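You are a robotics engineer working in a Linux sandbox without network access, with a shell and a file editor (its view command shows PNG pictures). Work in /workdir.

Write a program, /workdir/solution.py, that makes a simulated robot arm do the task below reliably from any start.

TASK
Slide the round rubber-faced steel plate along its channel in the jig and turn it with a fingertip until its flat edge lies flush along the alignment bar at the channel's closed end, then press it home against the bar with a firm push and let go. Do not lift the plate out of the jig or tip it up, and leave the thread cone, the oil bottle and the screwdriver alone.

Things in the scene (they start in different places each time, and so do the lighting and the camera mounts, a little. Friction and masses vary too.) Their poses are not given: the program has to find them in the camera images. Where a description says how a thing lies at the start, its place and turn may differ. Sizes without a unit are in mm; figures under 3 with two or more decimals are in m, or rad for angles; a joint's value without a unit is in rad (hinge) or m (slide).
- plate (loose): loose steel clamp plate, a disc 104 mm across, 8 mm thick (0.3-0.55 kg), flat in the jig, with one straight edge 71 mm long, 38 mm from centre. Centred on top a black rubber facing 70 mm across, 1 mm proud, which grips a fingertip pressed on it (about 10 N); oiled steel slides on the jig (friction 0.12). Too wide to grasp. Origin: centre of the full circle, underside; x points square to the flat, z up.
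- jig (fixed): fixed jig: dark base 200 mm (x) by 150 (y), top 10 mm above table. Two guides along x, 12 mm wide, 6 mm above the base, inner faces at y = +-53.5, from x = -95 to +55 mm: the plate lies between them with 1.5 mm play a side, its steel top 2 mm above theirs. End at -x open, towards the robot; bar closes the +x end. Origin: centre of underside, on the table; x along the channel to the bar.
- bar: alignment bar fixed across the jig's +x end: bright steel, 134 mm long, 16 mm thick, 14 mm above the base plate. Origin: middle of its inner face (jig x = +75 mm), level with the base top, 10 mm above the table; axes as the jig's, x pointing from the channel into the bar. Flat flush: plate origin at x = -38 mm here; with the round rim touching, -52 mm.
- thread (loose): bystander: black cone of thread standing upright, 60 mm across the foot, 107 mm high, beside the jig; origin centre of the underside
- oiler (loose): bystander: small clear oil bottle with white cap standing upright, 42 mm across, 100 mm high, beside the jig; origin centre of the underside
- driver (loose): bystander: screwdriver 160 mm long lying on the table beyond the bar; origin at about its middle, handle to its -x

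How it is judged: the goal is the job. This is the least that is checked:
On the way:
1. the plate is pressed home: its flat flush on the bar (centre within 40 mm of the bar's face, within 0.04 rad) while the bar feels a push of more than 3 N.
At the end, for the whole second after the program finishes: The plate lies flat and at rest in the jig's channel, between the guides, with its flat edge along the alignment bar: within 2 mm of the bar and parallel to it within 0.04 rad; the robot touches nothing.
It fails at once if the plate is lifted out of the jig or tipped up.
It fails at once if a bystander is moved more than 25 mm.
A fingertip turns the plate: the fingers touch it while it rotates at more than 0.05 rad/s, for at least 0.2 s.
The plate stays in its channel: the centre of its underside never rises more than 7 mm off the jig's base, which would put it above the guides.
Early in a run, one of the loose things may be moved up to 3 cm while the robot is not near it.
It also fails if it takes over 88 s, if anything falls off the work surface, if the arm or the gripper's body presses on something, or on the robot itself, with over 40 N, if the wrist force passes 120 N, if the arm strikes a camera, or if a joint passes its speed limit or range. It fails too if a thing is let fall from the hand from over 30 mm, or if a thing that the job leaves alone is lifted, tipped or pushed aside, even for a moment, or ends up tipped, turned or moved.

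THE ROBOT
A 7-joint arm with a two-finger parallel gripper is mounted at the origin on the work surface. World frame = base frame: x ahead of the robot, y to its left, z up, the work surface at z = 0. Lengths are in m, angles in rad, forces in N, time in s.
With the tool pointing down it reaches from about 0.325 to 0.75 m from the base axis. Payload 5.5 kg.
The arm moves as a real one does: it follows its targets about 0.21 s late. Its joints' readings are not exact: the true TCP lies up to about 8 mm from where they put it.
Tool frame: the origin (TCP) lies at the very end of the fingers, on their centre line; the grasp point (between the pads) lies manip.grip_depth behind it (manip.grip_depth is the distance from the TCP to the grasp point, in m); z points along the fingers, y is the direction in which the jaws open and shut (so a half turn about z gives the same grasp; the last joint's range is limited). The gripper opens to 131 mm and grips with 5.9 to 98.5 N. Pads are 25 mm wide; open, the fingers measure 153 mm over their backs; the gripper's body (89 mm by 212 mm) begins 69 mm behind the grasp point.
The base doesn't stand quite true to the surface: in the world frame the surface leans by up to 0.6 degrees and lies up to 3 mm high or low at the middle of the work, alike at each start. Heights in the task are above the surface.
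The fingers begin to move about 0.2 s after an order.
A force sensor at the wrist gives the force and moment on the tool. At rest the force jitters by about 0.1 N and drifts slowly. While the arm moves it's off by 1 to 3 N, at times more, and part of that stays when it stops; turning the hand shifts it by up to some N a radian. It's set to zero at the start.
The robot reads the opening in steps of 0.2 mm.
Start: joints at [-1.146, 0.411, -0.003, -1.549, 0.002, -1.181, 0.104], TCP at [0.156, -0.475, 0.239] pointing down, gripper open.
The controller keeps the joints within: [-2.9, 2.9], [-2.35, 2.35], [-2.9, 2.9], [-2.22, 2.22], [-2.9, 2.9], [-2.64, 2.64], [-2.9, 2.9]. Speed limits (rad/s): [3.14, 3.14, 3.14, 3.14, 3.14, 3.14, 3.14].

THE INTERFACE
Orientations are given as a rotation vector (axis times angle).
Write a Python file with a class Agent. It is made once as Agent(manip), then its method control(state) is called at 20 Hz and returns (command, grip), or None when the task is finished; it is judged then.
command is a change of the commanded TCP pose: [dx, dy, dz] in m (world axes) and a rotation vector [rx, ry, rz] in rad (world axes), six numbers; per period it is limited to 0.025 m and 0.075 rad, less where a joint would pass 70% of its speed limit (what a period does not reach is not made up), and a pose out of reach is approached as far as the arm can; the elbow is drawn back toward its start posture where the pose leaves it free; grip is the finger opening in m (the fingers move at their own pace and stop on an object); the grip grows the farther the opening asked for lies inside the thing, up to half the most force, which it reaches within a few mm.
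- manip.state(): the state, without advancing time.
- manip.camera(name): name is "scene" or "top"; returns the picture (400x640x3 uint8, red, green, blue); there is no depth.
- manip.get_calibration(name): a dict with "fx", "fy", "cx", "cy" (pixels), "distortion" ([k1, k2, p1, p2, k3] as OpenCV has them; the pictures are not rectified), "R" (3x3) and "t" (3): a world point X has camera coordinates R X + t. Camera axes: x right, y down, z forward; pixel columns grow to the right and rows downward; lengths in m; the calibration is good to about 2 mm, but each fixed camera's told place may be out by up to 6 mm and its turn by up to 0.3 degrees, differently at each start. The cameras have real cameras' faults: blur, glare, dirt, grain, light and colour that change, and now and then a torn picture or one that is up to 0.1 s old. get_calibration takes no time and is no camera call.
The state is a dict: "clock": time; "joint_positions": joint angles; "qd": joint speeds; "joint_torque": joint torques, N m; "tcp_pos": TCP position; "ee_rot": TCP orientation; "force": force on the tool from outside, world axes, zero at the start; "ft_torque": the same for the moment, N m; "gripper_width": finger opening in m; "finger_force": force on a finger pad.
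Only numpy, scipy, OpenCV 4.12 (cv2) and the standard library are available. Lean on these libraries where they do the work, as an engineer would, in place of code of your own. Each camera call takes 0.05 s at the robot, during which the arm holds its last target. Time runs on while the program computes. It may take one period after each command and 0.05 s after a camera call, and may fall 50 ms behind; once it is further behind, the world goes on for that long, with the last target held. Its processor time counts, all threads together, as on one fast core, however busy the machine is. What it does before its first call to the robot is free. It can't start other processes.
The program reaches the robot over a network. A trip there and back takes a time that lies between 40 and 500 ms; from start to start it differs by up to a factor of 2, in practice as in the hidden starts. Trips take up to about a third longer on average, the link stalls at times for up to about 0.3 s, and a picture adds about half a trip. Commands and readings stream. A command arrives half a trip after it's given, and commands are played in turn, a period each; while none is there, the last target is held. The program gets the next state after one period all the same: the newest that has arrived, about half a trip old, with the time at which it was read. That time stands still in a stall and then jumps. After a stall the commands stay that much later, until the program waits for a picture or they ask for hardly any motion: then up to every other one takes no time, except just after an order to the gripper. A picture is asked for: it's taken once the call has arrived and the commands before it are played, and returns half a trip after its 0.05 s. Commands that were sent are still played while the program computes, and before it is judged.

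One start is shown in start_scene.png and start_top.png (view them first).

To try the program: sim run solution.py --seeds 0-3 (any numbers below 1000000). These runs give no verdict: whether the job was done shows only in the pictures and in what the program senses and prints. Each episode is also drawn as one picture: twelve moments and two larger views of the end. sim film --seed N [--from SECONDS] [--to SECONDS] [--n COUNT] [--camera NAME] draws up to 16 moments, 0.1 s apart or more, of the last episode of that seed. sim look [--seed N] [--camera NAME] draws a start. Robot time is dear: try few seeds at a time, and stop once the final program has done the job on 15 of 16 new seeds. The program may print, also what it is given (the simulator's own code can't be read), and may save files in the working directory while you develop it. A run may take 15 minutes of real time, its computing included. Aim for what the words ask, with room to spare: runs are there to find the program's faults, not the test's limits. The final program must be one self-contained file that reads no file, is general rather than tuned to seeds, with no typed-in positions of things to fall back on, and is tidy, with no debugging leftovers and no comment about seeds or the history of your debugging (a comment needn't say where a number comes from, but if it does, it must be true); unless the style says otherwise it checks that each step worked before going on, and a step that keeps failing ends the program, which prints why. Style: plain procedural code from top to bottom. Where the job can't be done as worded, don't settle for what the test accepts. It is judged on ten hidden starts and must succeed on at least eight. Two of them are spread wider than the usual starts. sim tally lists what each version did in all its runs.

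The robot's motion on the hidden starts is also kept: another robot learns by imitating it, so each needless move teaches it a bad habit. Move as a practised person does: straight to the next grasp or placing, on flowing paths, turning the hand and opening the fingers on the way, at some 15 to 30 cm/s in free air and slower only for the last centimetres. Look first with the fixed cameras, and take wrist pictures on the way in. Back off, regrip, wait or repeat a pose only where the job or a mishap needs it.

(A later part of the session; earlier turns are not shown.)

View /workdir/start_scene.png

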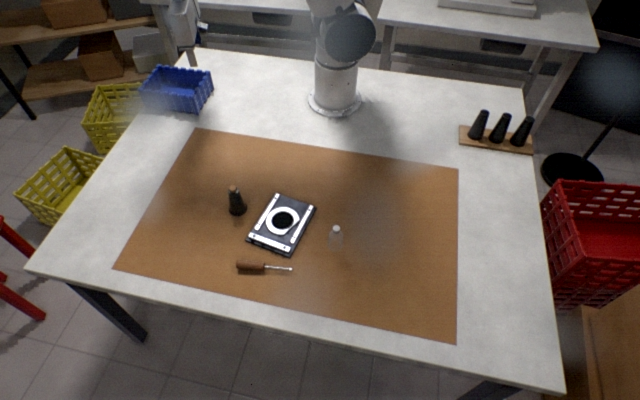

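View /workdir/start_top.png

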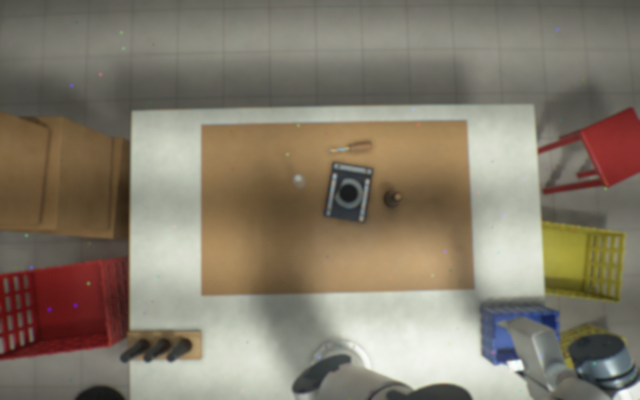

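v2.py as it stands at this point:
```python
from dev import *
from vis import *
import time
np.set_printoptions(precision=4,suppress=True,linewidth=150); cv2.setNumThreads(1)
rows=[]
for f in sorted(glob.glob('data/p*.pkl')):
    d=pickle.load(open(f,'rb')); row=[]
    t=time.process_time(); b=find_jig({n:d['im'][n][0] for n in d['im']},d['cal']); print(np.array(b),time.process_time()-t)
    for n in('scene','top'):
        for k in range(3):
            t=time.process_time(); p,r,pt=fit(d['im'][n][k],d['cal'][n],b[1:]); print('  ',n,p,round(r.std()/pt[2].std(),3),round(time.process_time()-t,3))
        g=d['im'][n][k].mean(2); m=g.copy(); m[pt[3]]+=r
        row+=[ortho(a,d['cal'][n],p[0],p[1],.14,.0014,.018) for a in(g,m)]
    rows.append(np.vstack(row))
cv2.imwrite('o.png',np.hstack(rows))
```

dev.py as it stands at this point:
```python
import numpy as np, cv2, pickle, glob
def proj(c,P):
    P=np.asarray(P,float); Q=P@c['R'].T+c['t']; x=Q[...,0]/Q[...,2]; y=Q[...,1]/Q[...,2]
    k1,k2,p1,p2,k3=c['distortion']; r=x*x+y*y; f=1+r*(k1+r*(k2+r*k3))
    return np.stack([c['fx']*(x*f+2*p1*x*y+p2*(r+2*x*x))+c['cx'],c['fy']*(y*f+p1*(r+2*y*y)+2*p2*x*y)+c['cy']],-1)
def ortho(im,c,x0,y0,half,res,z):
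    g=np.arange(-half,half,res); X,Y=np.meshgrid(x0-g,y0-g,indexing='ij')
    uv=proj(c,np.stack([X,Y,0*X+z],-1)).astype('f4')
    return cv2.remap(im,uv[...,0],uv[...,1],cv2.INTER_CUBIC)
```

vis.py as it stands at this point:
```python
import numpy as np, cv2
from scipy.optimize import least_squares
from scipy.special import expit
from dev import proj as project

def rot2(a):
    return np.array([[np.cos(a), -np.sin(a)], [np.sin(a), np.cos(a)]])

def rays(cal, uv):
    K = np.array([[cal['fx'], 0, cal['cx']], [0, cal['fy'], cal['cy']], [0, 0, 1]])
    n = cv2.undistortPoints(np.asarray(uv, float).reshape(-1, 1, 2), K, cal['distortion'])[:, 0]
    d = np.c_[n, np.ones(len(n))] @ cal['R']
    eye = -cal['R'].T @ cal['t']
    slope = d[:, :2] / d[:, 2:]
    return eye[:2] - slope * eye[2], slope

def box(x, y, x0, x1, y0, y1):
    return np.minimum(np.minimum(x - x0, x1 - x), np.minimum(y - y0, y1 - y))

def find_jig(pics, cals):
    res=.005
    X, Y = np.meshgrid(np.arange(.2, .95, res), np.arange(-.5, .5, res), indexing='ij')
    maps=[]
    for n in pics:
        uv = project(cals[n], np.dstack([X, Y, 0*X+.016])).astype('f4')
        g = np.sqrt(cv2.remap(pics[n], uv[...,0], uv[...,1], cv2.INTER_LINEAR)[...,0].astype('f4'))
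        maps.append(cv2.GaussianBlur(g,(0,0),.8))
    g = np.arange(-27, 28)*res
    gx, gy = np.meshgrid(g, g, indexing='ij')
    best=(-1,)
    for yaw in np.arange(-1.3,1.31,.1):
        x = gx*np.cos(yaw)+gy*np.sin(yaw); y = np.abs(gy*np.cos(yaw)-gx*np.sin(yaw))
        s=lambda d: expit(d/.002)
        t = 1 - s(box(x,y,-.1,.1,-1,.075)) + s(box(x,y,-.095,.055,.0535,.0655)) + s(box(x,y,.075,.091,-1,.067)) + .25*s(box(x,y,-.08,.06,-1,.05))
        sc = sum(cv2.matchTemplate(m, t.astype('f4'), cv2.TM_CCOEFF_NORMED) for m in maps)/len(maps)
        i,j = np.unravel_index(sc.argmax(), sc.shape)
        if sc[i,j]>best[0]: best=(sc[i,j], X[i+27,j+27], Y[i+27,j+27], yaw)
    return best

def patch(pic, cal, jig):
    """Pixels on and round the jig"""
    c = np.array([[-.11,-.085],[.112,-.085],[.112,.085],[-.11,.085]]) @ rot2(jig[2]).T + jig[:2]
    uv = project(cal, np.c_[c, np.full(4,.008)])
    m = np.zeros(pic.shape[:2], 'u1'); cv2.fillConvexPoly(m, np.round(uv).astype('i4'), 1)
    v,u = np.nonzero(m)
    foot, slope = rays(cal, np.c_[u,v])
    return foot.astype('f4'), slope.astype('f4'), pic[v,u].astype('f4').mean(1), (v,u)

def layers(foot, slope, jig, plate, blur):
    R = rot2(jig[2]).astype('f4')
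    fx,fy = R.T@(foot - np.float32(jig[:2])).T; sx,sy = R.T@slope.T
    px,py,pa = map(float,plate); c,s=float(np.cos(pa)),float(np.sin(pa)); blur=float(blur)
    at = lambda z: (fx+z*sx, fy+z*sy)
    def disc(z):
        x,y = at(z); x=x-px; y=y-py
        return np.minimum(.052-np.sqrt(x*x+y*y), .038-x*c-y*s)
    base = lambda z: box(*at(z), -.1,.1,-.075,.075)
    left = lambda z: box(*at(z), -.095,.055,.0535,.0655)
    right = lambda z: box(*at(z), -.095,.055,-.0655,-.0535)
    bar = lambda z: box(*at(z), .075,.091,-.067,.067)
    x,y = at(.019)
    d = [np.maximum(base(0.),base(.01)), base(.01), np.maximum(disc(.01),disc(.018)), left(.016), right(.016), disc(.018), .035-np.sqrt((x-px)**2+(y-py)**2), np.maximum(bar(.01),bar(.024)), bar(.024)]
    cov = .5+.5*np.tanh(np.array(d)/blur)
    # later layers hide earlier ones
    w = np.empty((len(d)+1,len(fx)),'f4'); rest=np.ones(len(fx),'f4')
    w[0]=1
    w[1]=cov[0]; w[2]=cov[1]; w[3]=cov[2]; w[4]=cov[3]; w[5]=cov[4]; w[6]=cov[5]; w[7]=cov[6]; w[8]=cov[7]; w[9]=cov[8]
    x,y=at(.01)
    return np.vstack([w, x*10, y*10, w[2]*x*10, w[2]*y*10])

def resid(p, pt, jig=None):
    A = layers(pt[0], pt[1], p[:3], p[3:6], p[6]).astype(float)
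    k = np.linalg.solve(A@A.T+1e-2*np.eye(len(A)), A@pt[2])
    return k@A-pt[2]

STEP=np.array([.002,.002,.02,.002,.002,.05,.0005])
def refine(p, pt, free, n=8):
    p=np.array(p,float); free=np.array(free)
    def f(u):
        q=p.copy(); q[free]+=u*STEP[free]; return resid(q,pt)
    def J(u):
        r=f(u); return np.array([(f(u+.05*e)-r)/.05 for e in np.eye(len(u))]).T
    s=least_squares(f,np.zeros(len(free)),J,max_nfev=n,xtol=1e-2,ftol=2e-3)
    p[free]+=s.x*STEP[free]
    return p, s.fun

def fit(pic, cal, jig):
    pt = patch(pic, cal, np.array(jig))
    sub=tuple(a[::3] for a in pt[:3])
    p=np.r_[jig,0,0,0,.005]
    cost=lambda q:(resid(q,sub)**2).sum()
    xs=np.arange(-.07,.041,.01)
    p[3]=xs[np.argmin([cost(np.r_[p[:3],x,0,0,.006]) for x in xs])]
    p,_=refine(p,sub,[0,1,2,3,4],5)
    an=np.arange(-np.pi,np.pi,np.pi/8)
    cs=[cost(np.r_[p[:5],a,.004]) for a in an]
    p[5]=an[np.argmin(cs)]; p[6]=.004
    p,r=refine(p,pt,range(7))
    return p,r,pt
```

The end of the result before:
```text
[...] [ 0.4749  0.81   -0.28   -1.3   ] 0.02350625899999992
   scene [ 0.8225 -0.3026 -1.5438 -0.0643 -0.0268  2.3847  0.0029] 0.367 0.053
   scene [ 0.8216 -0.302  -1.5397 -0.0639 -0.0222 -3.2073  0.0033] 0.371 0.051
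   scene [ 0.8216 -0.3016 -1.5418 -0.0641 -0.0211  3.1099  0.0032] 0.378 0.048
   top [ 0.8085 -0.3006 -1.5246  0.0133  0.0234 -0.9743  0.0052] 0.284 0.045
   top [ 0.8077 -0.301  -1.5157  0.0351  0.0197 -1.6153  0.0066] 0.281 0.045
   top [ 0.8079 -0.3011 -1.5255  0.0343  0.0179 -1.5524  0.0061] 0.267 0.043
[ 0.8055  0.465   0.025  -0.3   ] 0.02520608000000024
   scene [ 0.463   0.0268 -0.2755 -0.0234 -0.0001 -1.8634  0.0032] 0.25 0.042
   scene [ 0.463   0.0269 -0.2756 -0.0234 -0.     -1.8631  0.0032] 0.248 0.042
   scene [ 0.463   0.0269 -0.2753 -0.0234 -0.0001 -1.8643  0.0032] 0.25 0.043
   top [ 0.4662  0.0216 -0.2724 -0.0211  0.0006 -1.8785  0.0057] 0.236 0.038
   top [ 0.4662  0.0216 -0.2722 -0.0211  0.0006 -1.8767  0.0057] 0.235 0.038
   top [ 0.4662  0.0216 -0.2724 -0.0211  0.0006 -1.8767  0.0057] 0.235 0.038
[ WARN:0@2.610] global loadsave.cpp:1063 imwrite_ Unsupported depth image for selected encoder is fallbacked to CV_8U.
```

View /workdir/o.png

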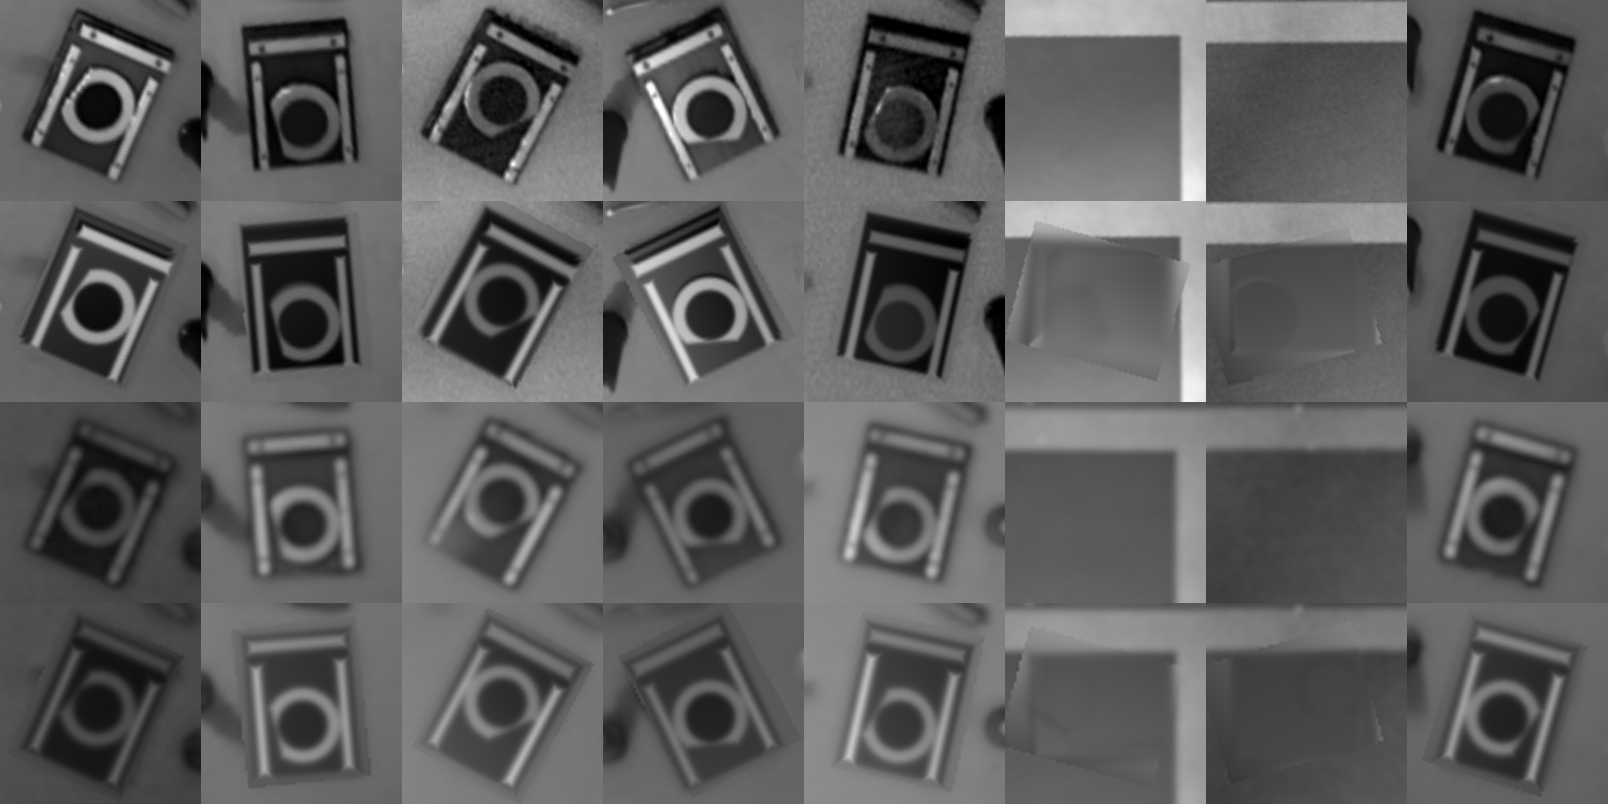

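```bash
cd /workdir; python3 - <<'E'
s=open('vis.py').read()
s=s.replace("maps.append(cv2.GaussianBlur(g,(0,0),.8))","maps.append(band(g))")
s=s.replace("[...,0].astype('f4'))",".astype('f4').mean(2))")
s=s.replace("cv2.matchTemplate(m, t.astype('f4'),","cv2.matchTemplate(m, band(t.astype('f4')),")
s=s.replace("t = 1 - s(","t = .7 - .7*s(").replace("def find_jig","def band(g):\n    return cv2.GaussianBlur(g,(0,0),.8)-cv2.GaussianBlur(g,(0,0),3)\n\ndef find_jig")
s=s.replace("np.arange(-27, 28)","np.arange(-23, 24)").replace("i+27,j+27","i+23,j+23")
open('vis.py','w').write(s)
E
OMP_NUM_THREADS=1 python3 v2.py 2>&1| awk 'NR%7==1||NR%7==2||NR%7==5'
cat > build.sh <<'E'
( sed -n '/^import/p;/^def proj/,/^def ortho/p' dev.py | grep -v '^def ortho'; echo project=proj; grep -v 'from dev' vis.py; cat $1 ) > x.py
E
cat > e1.py <<'E'
from scipy.spatial.transform import Rotation as Rot
import time
np.set_printoptions(precision=4,suppress=True,linewidth=150)
def down(yaw): return Rot.from_euler('z',yaw)*Rot.from_euler('x',np.pi)
class Agent:
    def __init__(s,m):
        s.m=m; s.log=[]; s.pics=[]; s.g=s.run(); s.grip=0.; s.tag=''
    def control(s,st):
        s.st=st
        try: r=next(s.g)
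        except StopIteration:
            pickle.dump(dict(log=s.log,pics=s.pics,cal=s.cal,fits=s.fits),open('data/e%d.pkl'%(time.time()*1000),'wb')); return None
        s.log.append((st,s.p.copy(),s.yaw,s.tag)); return r
    def step(s,p,yaw):
        R=down(yaw); c=np.r_[p-s.p,(R*s.R.inv()).as_rotvec()]; s.p=np.array(p); s.R=R; s.yaw=yaw
        return c,s.grip
    def move(s,p,yaw,T):
        p0,y0=s.p.copy(),s.yaw; n=int(T*20)
        for i in range(1,n+1):
            u=i/n; u=u*u*(3-2*u); yield s.step(p0+(p-p0)*u,y0+(yaw-y0)*u)
    def wait(s,T): yield from s.move(s.p,s.yaw,T)
    def snap(s):
        s.pics.append(({n:s.m.camera(n) for n in s.cal},s.m.state()))
    def run(s):
        m=s.m; s.cal={n:m.get_calibration(n) for n in('scene','top')}
        s.snap(); pics=s.pics[0][0]
        b=find_jig(pics,s.cal); s.fits=F=[fit(pics[n],s.cal[n],b[1:])[0] for n in s.cal]; print(F)
        f=np.mean(F,0); c=f[:2]+rot2(f[2])@f[3:5]
        s.p=s.st['tcp_pos'].copy(); s.R=Rot.from_rotvec(s.st['ee_rot']); M=s.R.as_matrix(); s.yaw=np.arctan2(M[1,0],M[0,0]); print(s.yaw)
        y=f[2]+np.pi/2*(-1)
        yield from s.move(np.r_[c,.16],y,3); yield from s.wait(.5); s.snap()
        yield from s.move(np.r_[c,.04],y,1.2); yield from s.wait(.7); s.snap()
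        print(s.p,s.st['tcp_pos'],s.st['joint_positions'])
        f0=s.st['force'].copy(); s.tag='down'
        while s.st['force'][2]-f0[2]<3 and s.p[2]>0: yield s.step(s.p-[0,0,.0002],y)
        yield from s.wait(1)
        s.tag='press'
        for i in range(60):
            yield s.step(s.p+[0,0,np.clip((s.st['force'][2]-f0[2]-14)*.00001,-.0002,.0001)],y)
        s.snap(); s.tag='twist'
        yield from s.move(s.p,y+.6,2); yield from s.wait(.7); s.snap()
        yield from s.move(s.p,y,2); yield from s.wait(.7); s.snap()
        s.tag='slide'
        yield from s.move(s.p+np.r_[rot2(f[2])@[.02,0],0],y,2); yield from s.wait(.7); s.snap()
        s.tag='side'
        yield from s.move(s.p+np.r_[rot2(f[2])@[0,.008],0],y,2); yield from s.wait(.7); s.snap()
        s.tag='up'
        yield from s.move(s.p+[0,0,.14],y,1.5); yield from s.wait(.5); s.snap()
E
sh build.sh e1.py; sim run x.py --seeds 1; ls pics
```

```text
[ WARN:0@2.249] global loadsave.cpp:1063 imwrite_ Unsupported depth image for selected encoder is fallbacked to CV_8U.
[ 0.4781  0.615  -0.105  -0.4   ] 0.03198679300000001
   scene [ 0.6131 -0.1036 -0.4025 -0.0082  0.0004  1.3691  0.0031] 0.295 0.034
   top [ 0.6164 -0.111  -0.4126 -0.0077  0.0004  1.3459  0.0061] 0.217 0.035
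[0.5877 0.485  0.005  0.1   ] 0.025294868999999998
   scene [ 0.4874  0.0044  0.0847 -0.031   0.0001  1.7384  0.0028] 0.277 0.029
   top [ 0.4842  0.0009  0.0813 -0.0306  0.0006  1.7384  0.0056] 0.242 0.03
[ 0.5055  0.61   -0.05   -0.5   ] 0.024909170000000036
   scene [ 0.6064 -0.0498 -0.4857  0.0005  0.0009 -2.2101  0.0038] 0.32 0.032
   top [ 0.6179 -0.0496 -0.487   0.0003  0.001  -2.2495  0.0057] 0.267 0.039
[0.3935 0.575  0.105  0.4   ] 0.02641626999999991
   scene [ 0.5812  0.1015  0.4487 -0.0205 -0.0004  2.7619  0.0029] 0.293 0.029
   top [ 0.5721  0.1087  0.4495 -0.0218 -0.0001  2.7869  0.0049] 0.252 0.032
[ 0.6212  0.485   0.15   -0.2   ] 0.02493164999999986
   scene [ 0.4879  0.1446 -0.2123 -0.0341 -0.0004  1.386   0.0029] 0.282 0.035
   top [ 0.4875  0.1487 -0.2218 -0.0316 -0.0001  1.2713  0.0055] 0.216 0.03
[ 0.5009  0.51    0.005  -0.4   ] 0.025929169999999946
   scene [ 0.5124  0.0018 -0.4101 -0.009   0.0009  1.7946  0.0053] 0.321 0.031
   top [ 0.5133  0.0036 -0.4256 -0.0083 -0.      1.7861  0.0061] 0.207 0.036
[ 0.4992  0.57    0.01   -0.1   ] 0.026622530999999894
   scene [ 0.5724  0.0087 -0.1191  0.0096  0.0006  2.4389  0.0034] 0.241 0.028
   top [ 0.5666  0.0065 -0.121   0.0086  0.0004  2.4542  0.0058] 0.22 0.033
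[ 0.575  0.465  0.025 -0.3  ] 0.026282270000000274
   scene [ 0.463   0.0269 -0.2753 -0.0234 -0.0001 -1.8643  0.0032] 0.25 0.043
   top [ 0.4662  0.0216 -0.2724 -0.0211  0.0006 -1.8767  0.0057] 0.235 0.037
seed 1: ran (36.28 s, 0.09 s of it while the program computed)
  peaks (forces smoothed over 0.04 s; joint_speed as a share of its limit): {'wrist_N': 35.17, 'joint_speed': 0.27}
  printed:
    [array([ 0.5812,  0.1015,  0.4487, -0.0205, -0.0004,  2.7626,  0.0028]), array([ 0.5721,  0.1087,  0.4496, -0.0218, -0.0001,  2.787 ,  0.0049])]
    -1.2532162153027175
    [0.5577 0.0957 0.04  ] [0.5566 0.091  0.0453] [ 0.2037  0.7446  0.0947 -1.5939 -0.1077 -0.8089  1.4703]
seed 1 drawn, picture: /workdir/pics/film_9_1.png
1 run
film_9_1.png
```

View /workdir/pics/film_9_1.png

```bash
cd /workdir; cat > v3.py <<'E'
from dev import *
import sys
from scipy.spatial.transform import Rotation as Rot
np.set_printoptions(precision=4,suppress=True,linewidth=170)
d=pickle.load(open(sorted(glob.glob('data/e*.pkl'))[-1],'rb'))
for i,(st,p,y,tag) in enumerate(d['log']):
    R=Rot.from_rotvec(st['ee_rot']).as_matrix()
    if i%5==0 and (tag!='down' or i%20==0): print(tag,round(st['clock'],2),(p*1000).round(1),(st['tcp_pos']*1000).round(1),round(y,3),round(np.arctan2(R[1,0],R[0,0]),3),R[:2,2].round(3),st['force'].round(1),st['ft_torque'].round(2),round(st['gripper_width'],4))
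f=d['fits'][0]; ims=[]
for pics,st in d['pics']:
    c=d['cal']['scene']; u,v=proj(c,[f[0]-.03,f[1],.05]).astype(int)
    im=cv2.resize(pics['scene'][v-45:v+45,u-45:u+45],None,fx=5,fy=5,interpolation=cv2.INTER_CUBIC)
    q=(proj(c,st['tcp_pos'])-[u-45,v-45]+.5)*5; cv2.circle(im,tuple(q.astype(int)),2,(255,0,0),-1); ims.append(im)
cv2.imwrite('o.png',np.vstack([np.hstack(ims[i:i+3]) for i in(0,3,6)])[...,::-1])
E
python3 v3.py
```

View /workdir/o.png

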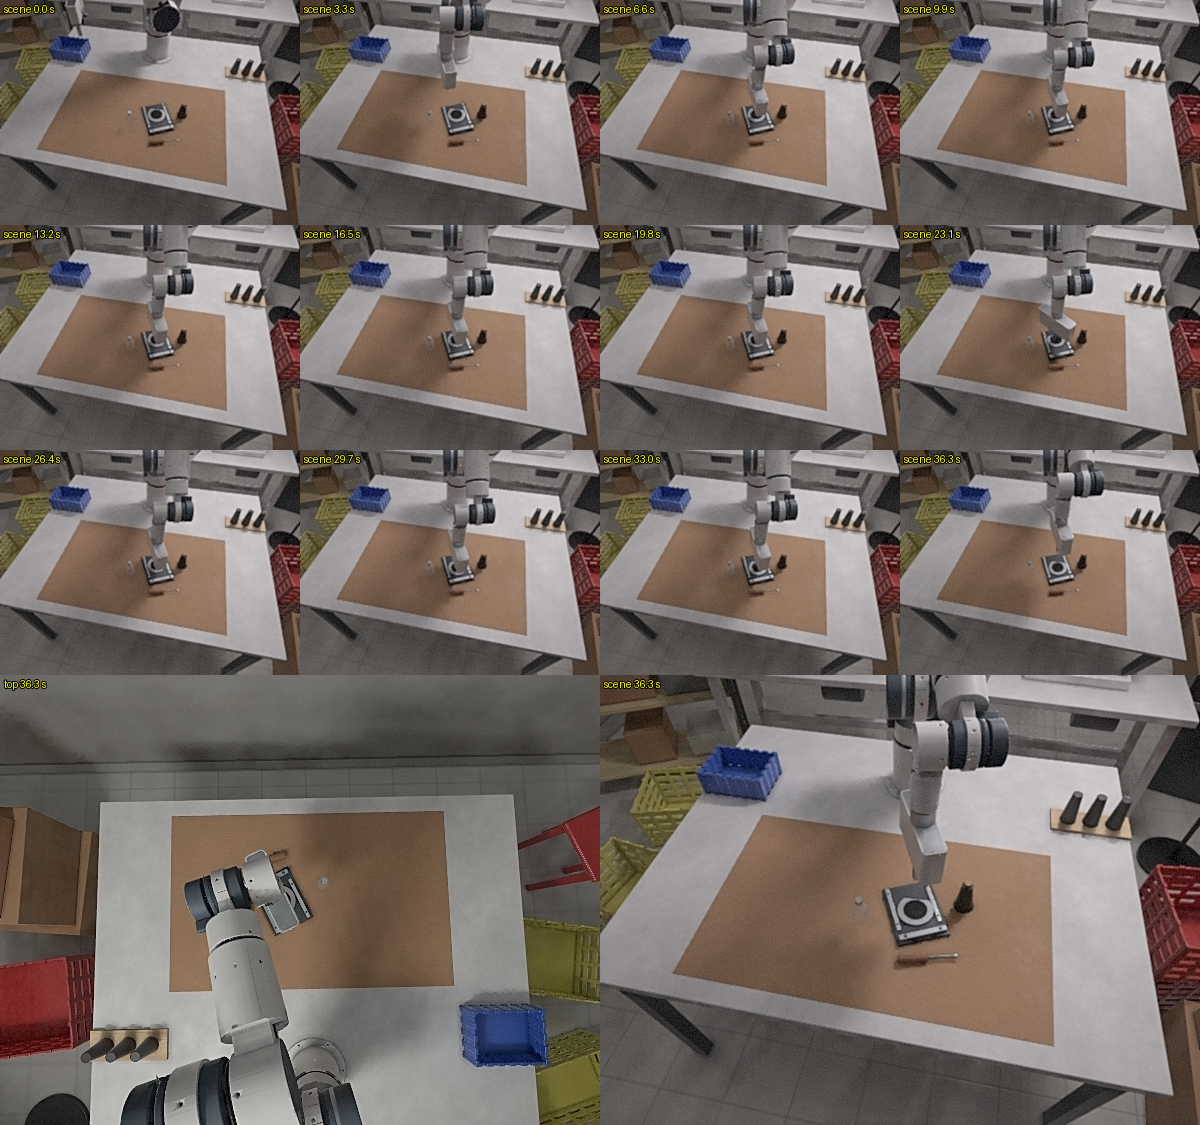

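```text
 0.0 [ 155.4 -470.3  232.7] [ 155.1 -470.8  232.7] -1.253 -1.253 [-0.004  0.013] [0. 0. 0.] [ 0.   -0.01  0.  ] 0.1311
 0.81 [ 166.4 -454.9  230.7] [ 155.  -470.9  232.9] -1.25 -1.253 [-0.004  0.013] [-0.3  0.5  0.5] [ 0.03  0.03 -0.  ] 0.1311
 1.06 [ 190.7 -420.6  226.3] [ 159.2 -468.8  235.6] -1.242 -1.253 [ 0.002 -0.006] [-1.5 -0.9  1.2] [-0.03  0.07 -0.  ] 0.1056
 1.31 [ 225.7 -371.4  220. ] [ 175.7 -446.9  234.6] -1.23 -1.247 [ 0.003 -0.013] [-1.1  0.2  2. ] [-0.02  0.05 -0.  ] 0.0473
 1.57 [ 268.5 -311.2  212.2] [ 205.7 -405.9  229.9] -1.216 -1.236 [ 0.003 -0.014] [-0.5  0.9 -0. ] [0.02 0.03 0.  ] 0.0012
 1.81 [ 316.4 -243.8  203.6] [ 240.8 -356.   223.7] -1.201 -1.231 [ 0.006 -0.013] [-0.9  1.4  2. ] [ 0.    0.04 -0.  ] 0.0005
 2.07 [ 366.5 -173.4  194.6] [ 285.9 -292.3  215.8] -1.184 -1.22 [ 0.007 -0.013] [-0.3  0.6  0.6] [0.01 0.04 0.  ] 0.0005
 2.31 [ 416.  -103.7  185.6] [ 333.1 -226.9  207.5] -1.168 -1.204 [ 0.007 -0.013] [1.8 0.2 1.7] [ 0.01  0.03 -0.  ] 0.0005
 2.56 [462.2 -38.7 177.3] [ 380.8 -156.8  200.2] -1.153 -1.187 [ 0.009 -0.014] [-0.7  2.  -1.9] [0.05 0.12 0.01] 0.0005
 2.82 [502.2  17.6 170. ] [431.5 -87.3 191.2] -1.14 -1.169 [ 0.01  -0.014] [-0.9 -0.3  2.5] [ 0.03  0.04 -0.  ] 0.0005
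 3.06 [533.2  61.3 164.4] [474.7 -27.2 183.4] -1.13 -1.154 [ 0.011 -0.013] [-0.6 -0.7 -0.8] [0.03 0.02 0.  ] 0.0005
 3.31 [552.6  88.5 160.9] [511.7  25.4 176.4] -1.123 -1.141 [ 0.01  -0.013] [-0.1  1.7  0. ] [0.04 0.01 0.  ] 0.0005
 3.56 [557.7  95.7 160. ] [538.7  64.3 171. ] -1.122 -1.132 [ 0.009 -0.012] [-0.4  0.5 -0.3] [0.05 0.   0.01] 0.0005
 3.81 [557.7  95.7 160. ] [554.2  86.2 167. ] -1.122 -1.124 [ 0.007 -0.012] [0.8 0.6 0.4] [ 0.06 -0.    0.  ] 0.0005
 4.06 [557.7  95.7 159.4] [558.4  92.7 166. ] -1.122 -1.118 [ 0.007 -0.013] [0.5 1.3 0.4] [0.07 0.03 0.01] 0.0005
 4.87 [557.7  95.7 141.3] [558.4  91.4 165.8] -1.122 -1.122 [ 0.006 -0.013] [0.2 0.5 0.4] [0.02 0.02 0.01] 0.0005
 5.12 [557.7  95.7 107.5] [560.6  91.8 160.8] -1.122 -1.123 [ 0.01  -0.012] [0.7 0.4 1.4] [ 0.02 -0.02  0.01] 0.0005
 5.37 [557.7  95.7  71.1] [559.2  91.7 134.6] -1.122 -1.122 [ 0.007 -0.012] [-0.1 -0.   0.4] [0.01 0.03 0.01] 0.0005
 5.62 [557.7  95.7  45.2] [558.8  91.8  99.2] -1.122 -1.122 [ 0.005 -0.012] [-0.1  1.4  0.4] [0.01 0.03 0.  ] 0.0005
 5.86 [557.7  95.7  40. ] [558.3  91.7  67. ] -1.122 -1.121 [ 0.004 -0.012] [0.5 0.2 0.6] [0.01 0.02 0.  ] 0.0005
 6.12 [557.7  95.7  40. ] [558.1  91.5  48.6] -1.122 -1.123 [ 0.005 -0.013] [0.3 0.9 0.1] [0.02 0.04 0.01] 0.0005
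 6.37 [557.7  95.7  40. ] [557.7  91.2  46.1] -1.122 -1.123 [ 0.005 -0.013] [-0.1  0.5  0.2] [0.02 0.02 0.01] 0.0005
down 7.67 [557.7  95.7  37.4] [558.   91.3  44.8] -1.122 -1.122 [ 0.005 -0.013] [ 0.3 -0.   0.6] [0.02 0.02 0.02] 0.0005
down 8.67 [557.7  95.7  33.4] [558.4  91.4  40.8] -1.122 -1.122 [ 0.006 -0.013] [-0.   0.6  0.6] [0.02 0.02 0.01] 0.0005
down 9.68 [557.7  95.7  29.4] [558.4  91.4  36.8] -1.122 -1.122 [ 0.006 -0.013] [0.6 0.5 0.6] [0.02 0.02 0.01] 0.0005
down 10.67 [557.7  95.7  25.4] [558.4  91.4  32.8] -1.122 -1.122 [ 0.006 -0.013] [0.4 0.5 0.6] [0.02 0.03 0.01] 0.0005
down 11.66 [557.7  95.7  21.4] [558.4  91.4  28.9] -1.122 -1.122 [ 0.006 -0.013] [0.4 0.1 0.6] [0.02 0.02 0.01] 0.0005
down 12.67 [557.7  95.7  17.4] [558.4  91.4  24.8] -1.122 -1.122 [ 0.006 -0.013] [0.3 0.6 1.3] [0.01 0.02 0.01] 0.0005
down 13.67 [557.7  95.7  13.4] [558.4  91.4  20.8] -1.122 -1.122 [ 0.006 -0.013] [0.7 0.5 0.7] [0.02 0.03 0.01] 0.0005
down 14.67 [557.7  95.7   9.4] [558.5  91.4  16.9] -1.122 -1.122 [ 0.006 -0.013] [-0.   0.8  2.4] [0.07 0.13 0.  ] 0.0005
down 15.67 [557.7  95.7   9.4] [559.6  91.1  16.6] -1.122 -1.122 [ 0.008 -0.013] [-1.5  0.7 15.3] [0.15 0.45 0.01] 0.0005
press 15.93 [557.7  95.7   9.4] [559.6  91.1  16.6] -1.122 -1.122 [ 0.008 -0.013] [-1.6  0.8 15.4] [0.14 0.47 0.01] 0.0005
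press 16.18 [557.7  95.7   9.5] [559.6  91.1  16.6] -1.122 -1.122 [ 0.008 -0.013] [-1.6  0.6 15.3] [0.13 0.47 0.01] 0.0005
press 16.42 [557.7  95.7   9.5] [559.6  91.1  16.7] -1.122 -1.122 [ 0.008 -0.013] [-1.5  0.7 15. ] [ 0.13  0.47 -0.  ] 0.0005
press 16.67 [557.7  95.7   9.5] [559.6  91.1  16.7] -1.122 -1.122 [ 0.008 -0.013] [-1.6  0.6 14.7] [0.11 0.46 0.  ] 0.0005
press 16.92 [557.7  95.7   9.5] [559.6  91.1  16.7] -1.122 -1.122 [ 0.008 -0.013] [-1.6  0.6 14.7] [0.11 0.47 0.  ] 0.0005
press 17.16 [557.7  95.7   9.5] [559.6  91.1  16.6] -1.122 -1.122 [ 0.008 -0.013] [-1.6  0.6 14.6] [ 0.1   0.47 -0.  ] 0.0005
press 17.42 [557.7  95.7   9.5] [559.6  91.1  16.7] -1.122 -1.122 [ 0.008 -0.013] [-1.7  0.6 14.6] [0.1  0.48 0.01] 0.0005
press 17.68 [557.7  95.7   9.5] [559.6  91.1  16.7] -1.122 -1.122 [ 0.008 -0.013] [-1.8  0.5 14.6] [0.1  0.49 0.01] 0.0005
press 17.93 [557.7  95.7   9.5] [559.6  91.1  16.7] -1.122 -1.122 [ 0.009 -0.013] [-1.5  0.5 14.4] [0.09 0.44 0.  ] 0.0005
press 18.17 [557.7  95.7   9.5] [559.6  91.1  16.7] -1.122 -1.122 [ 0.009 -0.013] [-1.5  0.5 14.5] [0.09 0.45 0.01] 0.0005
press 18.42 [557.7  95.7   9.5] [559.7  91.1  16.7] -1.122 -1.122 [ 0.009 -0.013] [-1.6  0.5 14.5] [0.09 0.45 0.01] 0.0005
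press 18.67 [557.7  95.7   9.5] [559.6  91.1  16.7] -1.122 -1.122 [ 0.009 -0.013] [-1.6  0.5 14.5] [0.09 0.46 0.01] 0.0005
twist 19.48 [557.7  95.7   9.5] [559.6  91.1  16.6] -1.096 -1.122 [ 0.009 -0.013] [-1.6  0.4 14.5] [0.09 0.47 0.01] 0.0005
twist 19.73 [557.7  95.7   9.5] [559.7  91.1  16.7] -1.028 -1.116 [ 0.009 -0.013] [-1.7  0.6 14.5] [ 0.11  0.44 -0.02] 0.0005
twist 19.98 [557.7  95.7   9.5] [561.1  91.   16.6] -0.932 -1.075 [ 0.011 -0.014] [-2.3  1.4 19. ] [ 0.28  0.54 -0.07] 0.0005
twist 20.23 [557.7  95.7   9.5] [562.3  91.6  16.4] -0.822 -0.999 [ 0.013 -0.013] [-1.2  4.5 32.5] [ 0.7   0.52 -0.15] 0.0005
twist 20.48 [557.7  95.7   9.5] [562.6  91.8  16.5] -0.712 -0.898 [ 0.015 -0.012] [-0.4  4.3 31.6] [ 0.85  0.39 -0.14] 0.0005
twist 20.73 [557.7  95.7   9.5] [562.6  92.   16.5] -0.615 -0.789 [ 0.016 -0.01 ] [-0.7  5.3 33.2] [ 0.99  0.45 -0.15] 0.0005
twist 20.98 [557.7  95.7   9.5] [562.6  92.2  16.5] -0.547 -0.684 [ 0.017 -0.009] [-0.6  6.2 33.6] [ 1.14  0.54 -0.13] 0.0005
twist 21.24 [557.7  95.7   9.5] [562.5  92.4  16.5] -0.522 -0.596 [ 0.018 -0.008] [-1.3  7.1 34. ] [ 1.27  0.62 -0.14] 0.0005
twist 21.48 [557.7  95.7   9.5] [562.5  92.6  16.5] -0.522 -0.545 [ 0.018 -0.007] [-1.4  7.8 34.4] [ 1.33  0.69 -0.15] 0.0005
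twist 21.73 [557.7  95.7   9.5] [562.5  92.7  16.5] -0.522 -0.525 [ 0.018 -0.007] [-1.   7.2 35.1] [ 1.21  0.63 -0.13] 0.0005
twist 21.98 [557.7  95.7   9.5] [561.9  92.5  16.7] -0.523 -0.522 [ 0.018 -0.006] [ 2.2  6.2 24. ] [ 0.97 -0.2  -0.01] 0.0005
twist 22.8 [557.7  95.7   9.5] [560.9  92.1  16.8] -0.558 -0.522 [ 0.018 -0.006] [ 1.4  4.6 13.3] [0.53 0.06 0.04] 0.0005
twist 23.06 [557.7  95.7   9.5] [560.9  92.   16.8] -0.633 -0.534 [ 0.018 -0.006] [-0.3  4.5 14.7] [0.44 0.44 0.09] 0.0005
twist 23.3 [557.7  95.7   9.5] [561.3  92.   16.8] -0.733 -0.582 [ 0.018 -0.006] [ 0.5  3.7 14.6] [0.32 0.31 0.13] 0.0005
twist 23.56 [557.7  95.7   9.5] [561.5  91.9  16.7] -0.844 -0.669 [ 0.018 -0.007] [ 0.5  2.9 12.9] [0.21 0.15 0.11] 0.0005
twist 23.8 [557.7  95.7   9.5] [561.5  91.6  16.7] -0.953 -0.77 [ 0.017 -0.009] [ 1.3  1.  12.8] [0.05 0.09 0.1 ] 0.0005
twist 24.06 [557.7  95.7   9.5] [561.5  91.6  16.7] -1.044 -0.883 [ 0.016 -0.01 ] [ 0.7  1.3 12.3] [0.01 0.08 0.1 ] 0.0005
twist 24.3 [557.7  95.7   9.5] [561.5  91.6  16.6] -1.105 -0.982 [ 0.015 -0.011] [ 1.1  0.4 13. ] [0.01 0.08 0.09] 0.0005
twist 24.55 [557.7  95.7   9.5] [561.5  91.7  16.6] -1.122 -1.062 [ 0.014 -0.011] [ 0.5  0.3 12.5] [0.02 0.08 0.08] 0.0005
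twist 24.8 [557.7  95.7   9.5] [561.5  91.7  16.6] -1.122 -1.107 [ 0.013 -0.012] [ 0.3  0.5 12.6] [0.02 0.09 0.07] 0.0005
twist 25.05 [557.7  95.7   9.5] [561.5  91.7  16.6] -1.122 -1.12 [ 0.013 -0.012] [ 0.3  0.3 12.7] [0.03 0.08 0.08] 0.0005
slide 25.85 [557.8  95.8   9.5] [562.3  91.5  16.4] -1.122 -1.123 [ 0.013 -0.014] [-1.7  1.3 21.8] [0.21 0.59 0.04] 0.0005
slide 26.1 [559.2  96.4   9.5] [562.3  91.5  16.4] -1.122 -1.123 [ 0.013 -0.014] [-1.9  1.3 22.7] [0.23 0.64 0.04] 0.0005
slide 26.35 [561.6  97.6   9.5] [562.7  91.6  16.3] -1.122 -1.123 [ 0.013 -0.014] [-3.5  1.4 27.8] [0.29 1.02 0.03] 0.0005
slide 26.6 [564.7  99.1   9.5] [562.8  91.7  16.3] -1.122 -1.123 [ 0.011 -0.015] [-3.   1.6 32.3] [0.29 0.86 0.02] 0.0005
slide 26.85 [568.1 100.7   9.5] [564.7  92.8  16.5] -1.122 -1.123 [ 0.011 -0.014] [-2.  -0.5 17.4] [-0.16  0.49  0.01] 0.0005
slide 27.1 [571.3 102.3   9.5] [567.6  94.9  16.6] -1.122 -1.123 [ 0.011 -0.013] [-0.9 -0.4  9.3] [-0.1   0.31  0.01] 0.0005
slide 27.36 [573.8 103.5   9.5] [571.   96.5  16.6] -1.122 -1.123 [ 0.011 -0.013] [-1.  -0.2  9.3] [-0.1   0.31  0.01] 0.0005
slide 27.6 [575.4 104.3   9.5] [573.9  97.9  16.6] -1.122 -1.123 [ 0.011 -0.013] [-0.6 -0.1  9.7] [-0.1   0.31  0.  ] 0.0005
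slide 27.85 [575.7 104.4   9.5] [576.2  99.   16.6] -1.122 -1.123 [ 0.011 -0.013] [-0.8  0.  10. ] [-0.11  0.32  0.01] 0.0005
slide 28.1 [575.7 104.4   9.5] [577.3  99.5  16.6] -1.122 -1.123 [ 0.011 -0.013] [-0.5 -0.  10.1] [-0.1   0.32  0.02] 0.0005
slide 28.35 [575.7 104.4   9.5] [577.7  99.7  16.6] -1.122 -1.123 [ 0.011 -0.014] [-0.7 -0.  12.4] [-0.04  0.4   0.01] 0.0005
side 29.17 [575.7 104.5   9.5] [578.6  99.8  16.5] -1.122 -1.123 [ 0.012 -0.014] [-1.5  0.3 16.6] [0.02 0.53 0.01] 0.0005
side 29.42 [575.4 105.2   9.5] [578.7  99.8  16.5] -1.122 -1.123 [ 0.012 -0.014] [-1.4  0.3 16.7] [0.01 0.51 0.01] 0.0005
side 29.67 [574.9 106.2   9.5] [578.9  99.8  16.5] -1.122 -1.123 [ 0.012 -0.014] [-1.2 -0.4 17.7] [-0.17  0.48  0.01] 0.0005
side 29.91 [574.2 107.5   9.5] [579.2 100.1  16.5] -1.122 -1.124 [ 0.012 -0.014] [-0.8 -1.4 17.8] [-0.35  0.35  0.01] 0.0005
side 30.17 [573.6 108.8   9.5] [579.3 100.3  16.4] -1.122 -1.125 [ 0.013 -0.015] [ 0.1 -1.4 19.8] [-0.38  0.05  0.01] 0.0005
side 30.42 [573.  110.1   9.5] [579.3 100.3  16.4] -1.122 -1.127 [ 0.013 -0.015] [ 2.  -1.2 22.6] [-0.4  -0.36  0.02] 0.0005
side 30.68 [572.5 111.    9.5] [579.3 100.3  16.3] -1.122 -1.128 [ 0.013 -0.016] [ 2.1 -1.5 27.4] [-0.49 -0.39  0.03] 0.0005
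side 30.92 [572.3 111.6   9.5] [578.6 101.2  16.3] -1.122 -1.129 [ 0.013 -0.016] [ 2.3 -2.4 26.5] [-0.6  -0.37  0.01] 0.0005
side 31.17 [572.2 111.6   9.5] [578.2 102.   16.4] -1.122 -1.129 [ 0.013 -0.016] [ 1.8 -2.3 26.8] [-0.63 -0.33  0.  ] 0.0005
side 31.41 [572.2 111.6   9.5] [578.  102.3  16.4] -1.122 -1.129 [ 0.013 -0.016] [ 1.8 -2.6 27. ] [-0.64 -0.32  0.  ] 0.0005
side 31.68 [572.2 111.6   9.5] [577.9 102.6  16.4] -1.122 -1.128 [ 0.013 -0.016] [ 1.5 -2.5 27. ] [-0.66 -0.29 -0.  ] 0.0005
up 32.48 [572.2 111.6  16.3] [577.8 102.9  16.4] -1.122 -1.127 [ 0.013 -0.017] [ 1.5 -3.  26.9] [-0.81 -0.31 -0.01] 0.0005
up 32.73 [572.2 111.6  39.8] [577.7 103.1  16.6] -1.122 -1.127 [ 0.013 -0.016] [ 3.6 -5.  12.3] [-1.26 -0.8   0.  ] 0.0005
up 32.98 [572.2 111.6  72.5] [572.2 106.6  27.8] -1.122 -1.124 [ 0.003 -0.014] [-0.5  0.6  1. ] [-0.01  0.01  0.  ] 0.0005
up 33.23 [572.2 111.6 106.9] [571.5 107.9  56.9] -1.122 -1.121 [ 0.004 -0.013] [0.6 0.1 2.3] [0.04 0.01 0.01] 0.0005
up 33.48 [572.2 111.6 135. ] [572.8 107.4  91.2] -1.122 -1.124 [ 0.006 -0.013] [ 0.4  1.  -0.3] [0.01 0.02 0.01] 0.0005
up 33.72 [572.2 111.6 149.1] [573.2 107.3 122.5] -1.122 -1.124 [ 0.006 -0.012] [0.1 1.1 1.5] [0.02 0.03 0.01] 0.0005
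up 33.98 [572.2 111.6 149.5] [573.2 107.3 146.5] -1.122 -1.123 [ 0.006 -0.012] [ 0.7 -0.5  0.2] [0.01 0.02 0.01] 0.0005
up 34.22 [572.2 111.6 149.5] [572.8 107.3 154. ] -1.122 -1.122 [ 0.006 -0.013] [0.  0.2 0.6] [0.01 0.02 0.01] 0.0005
```

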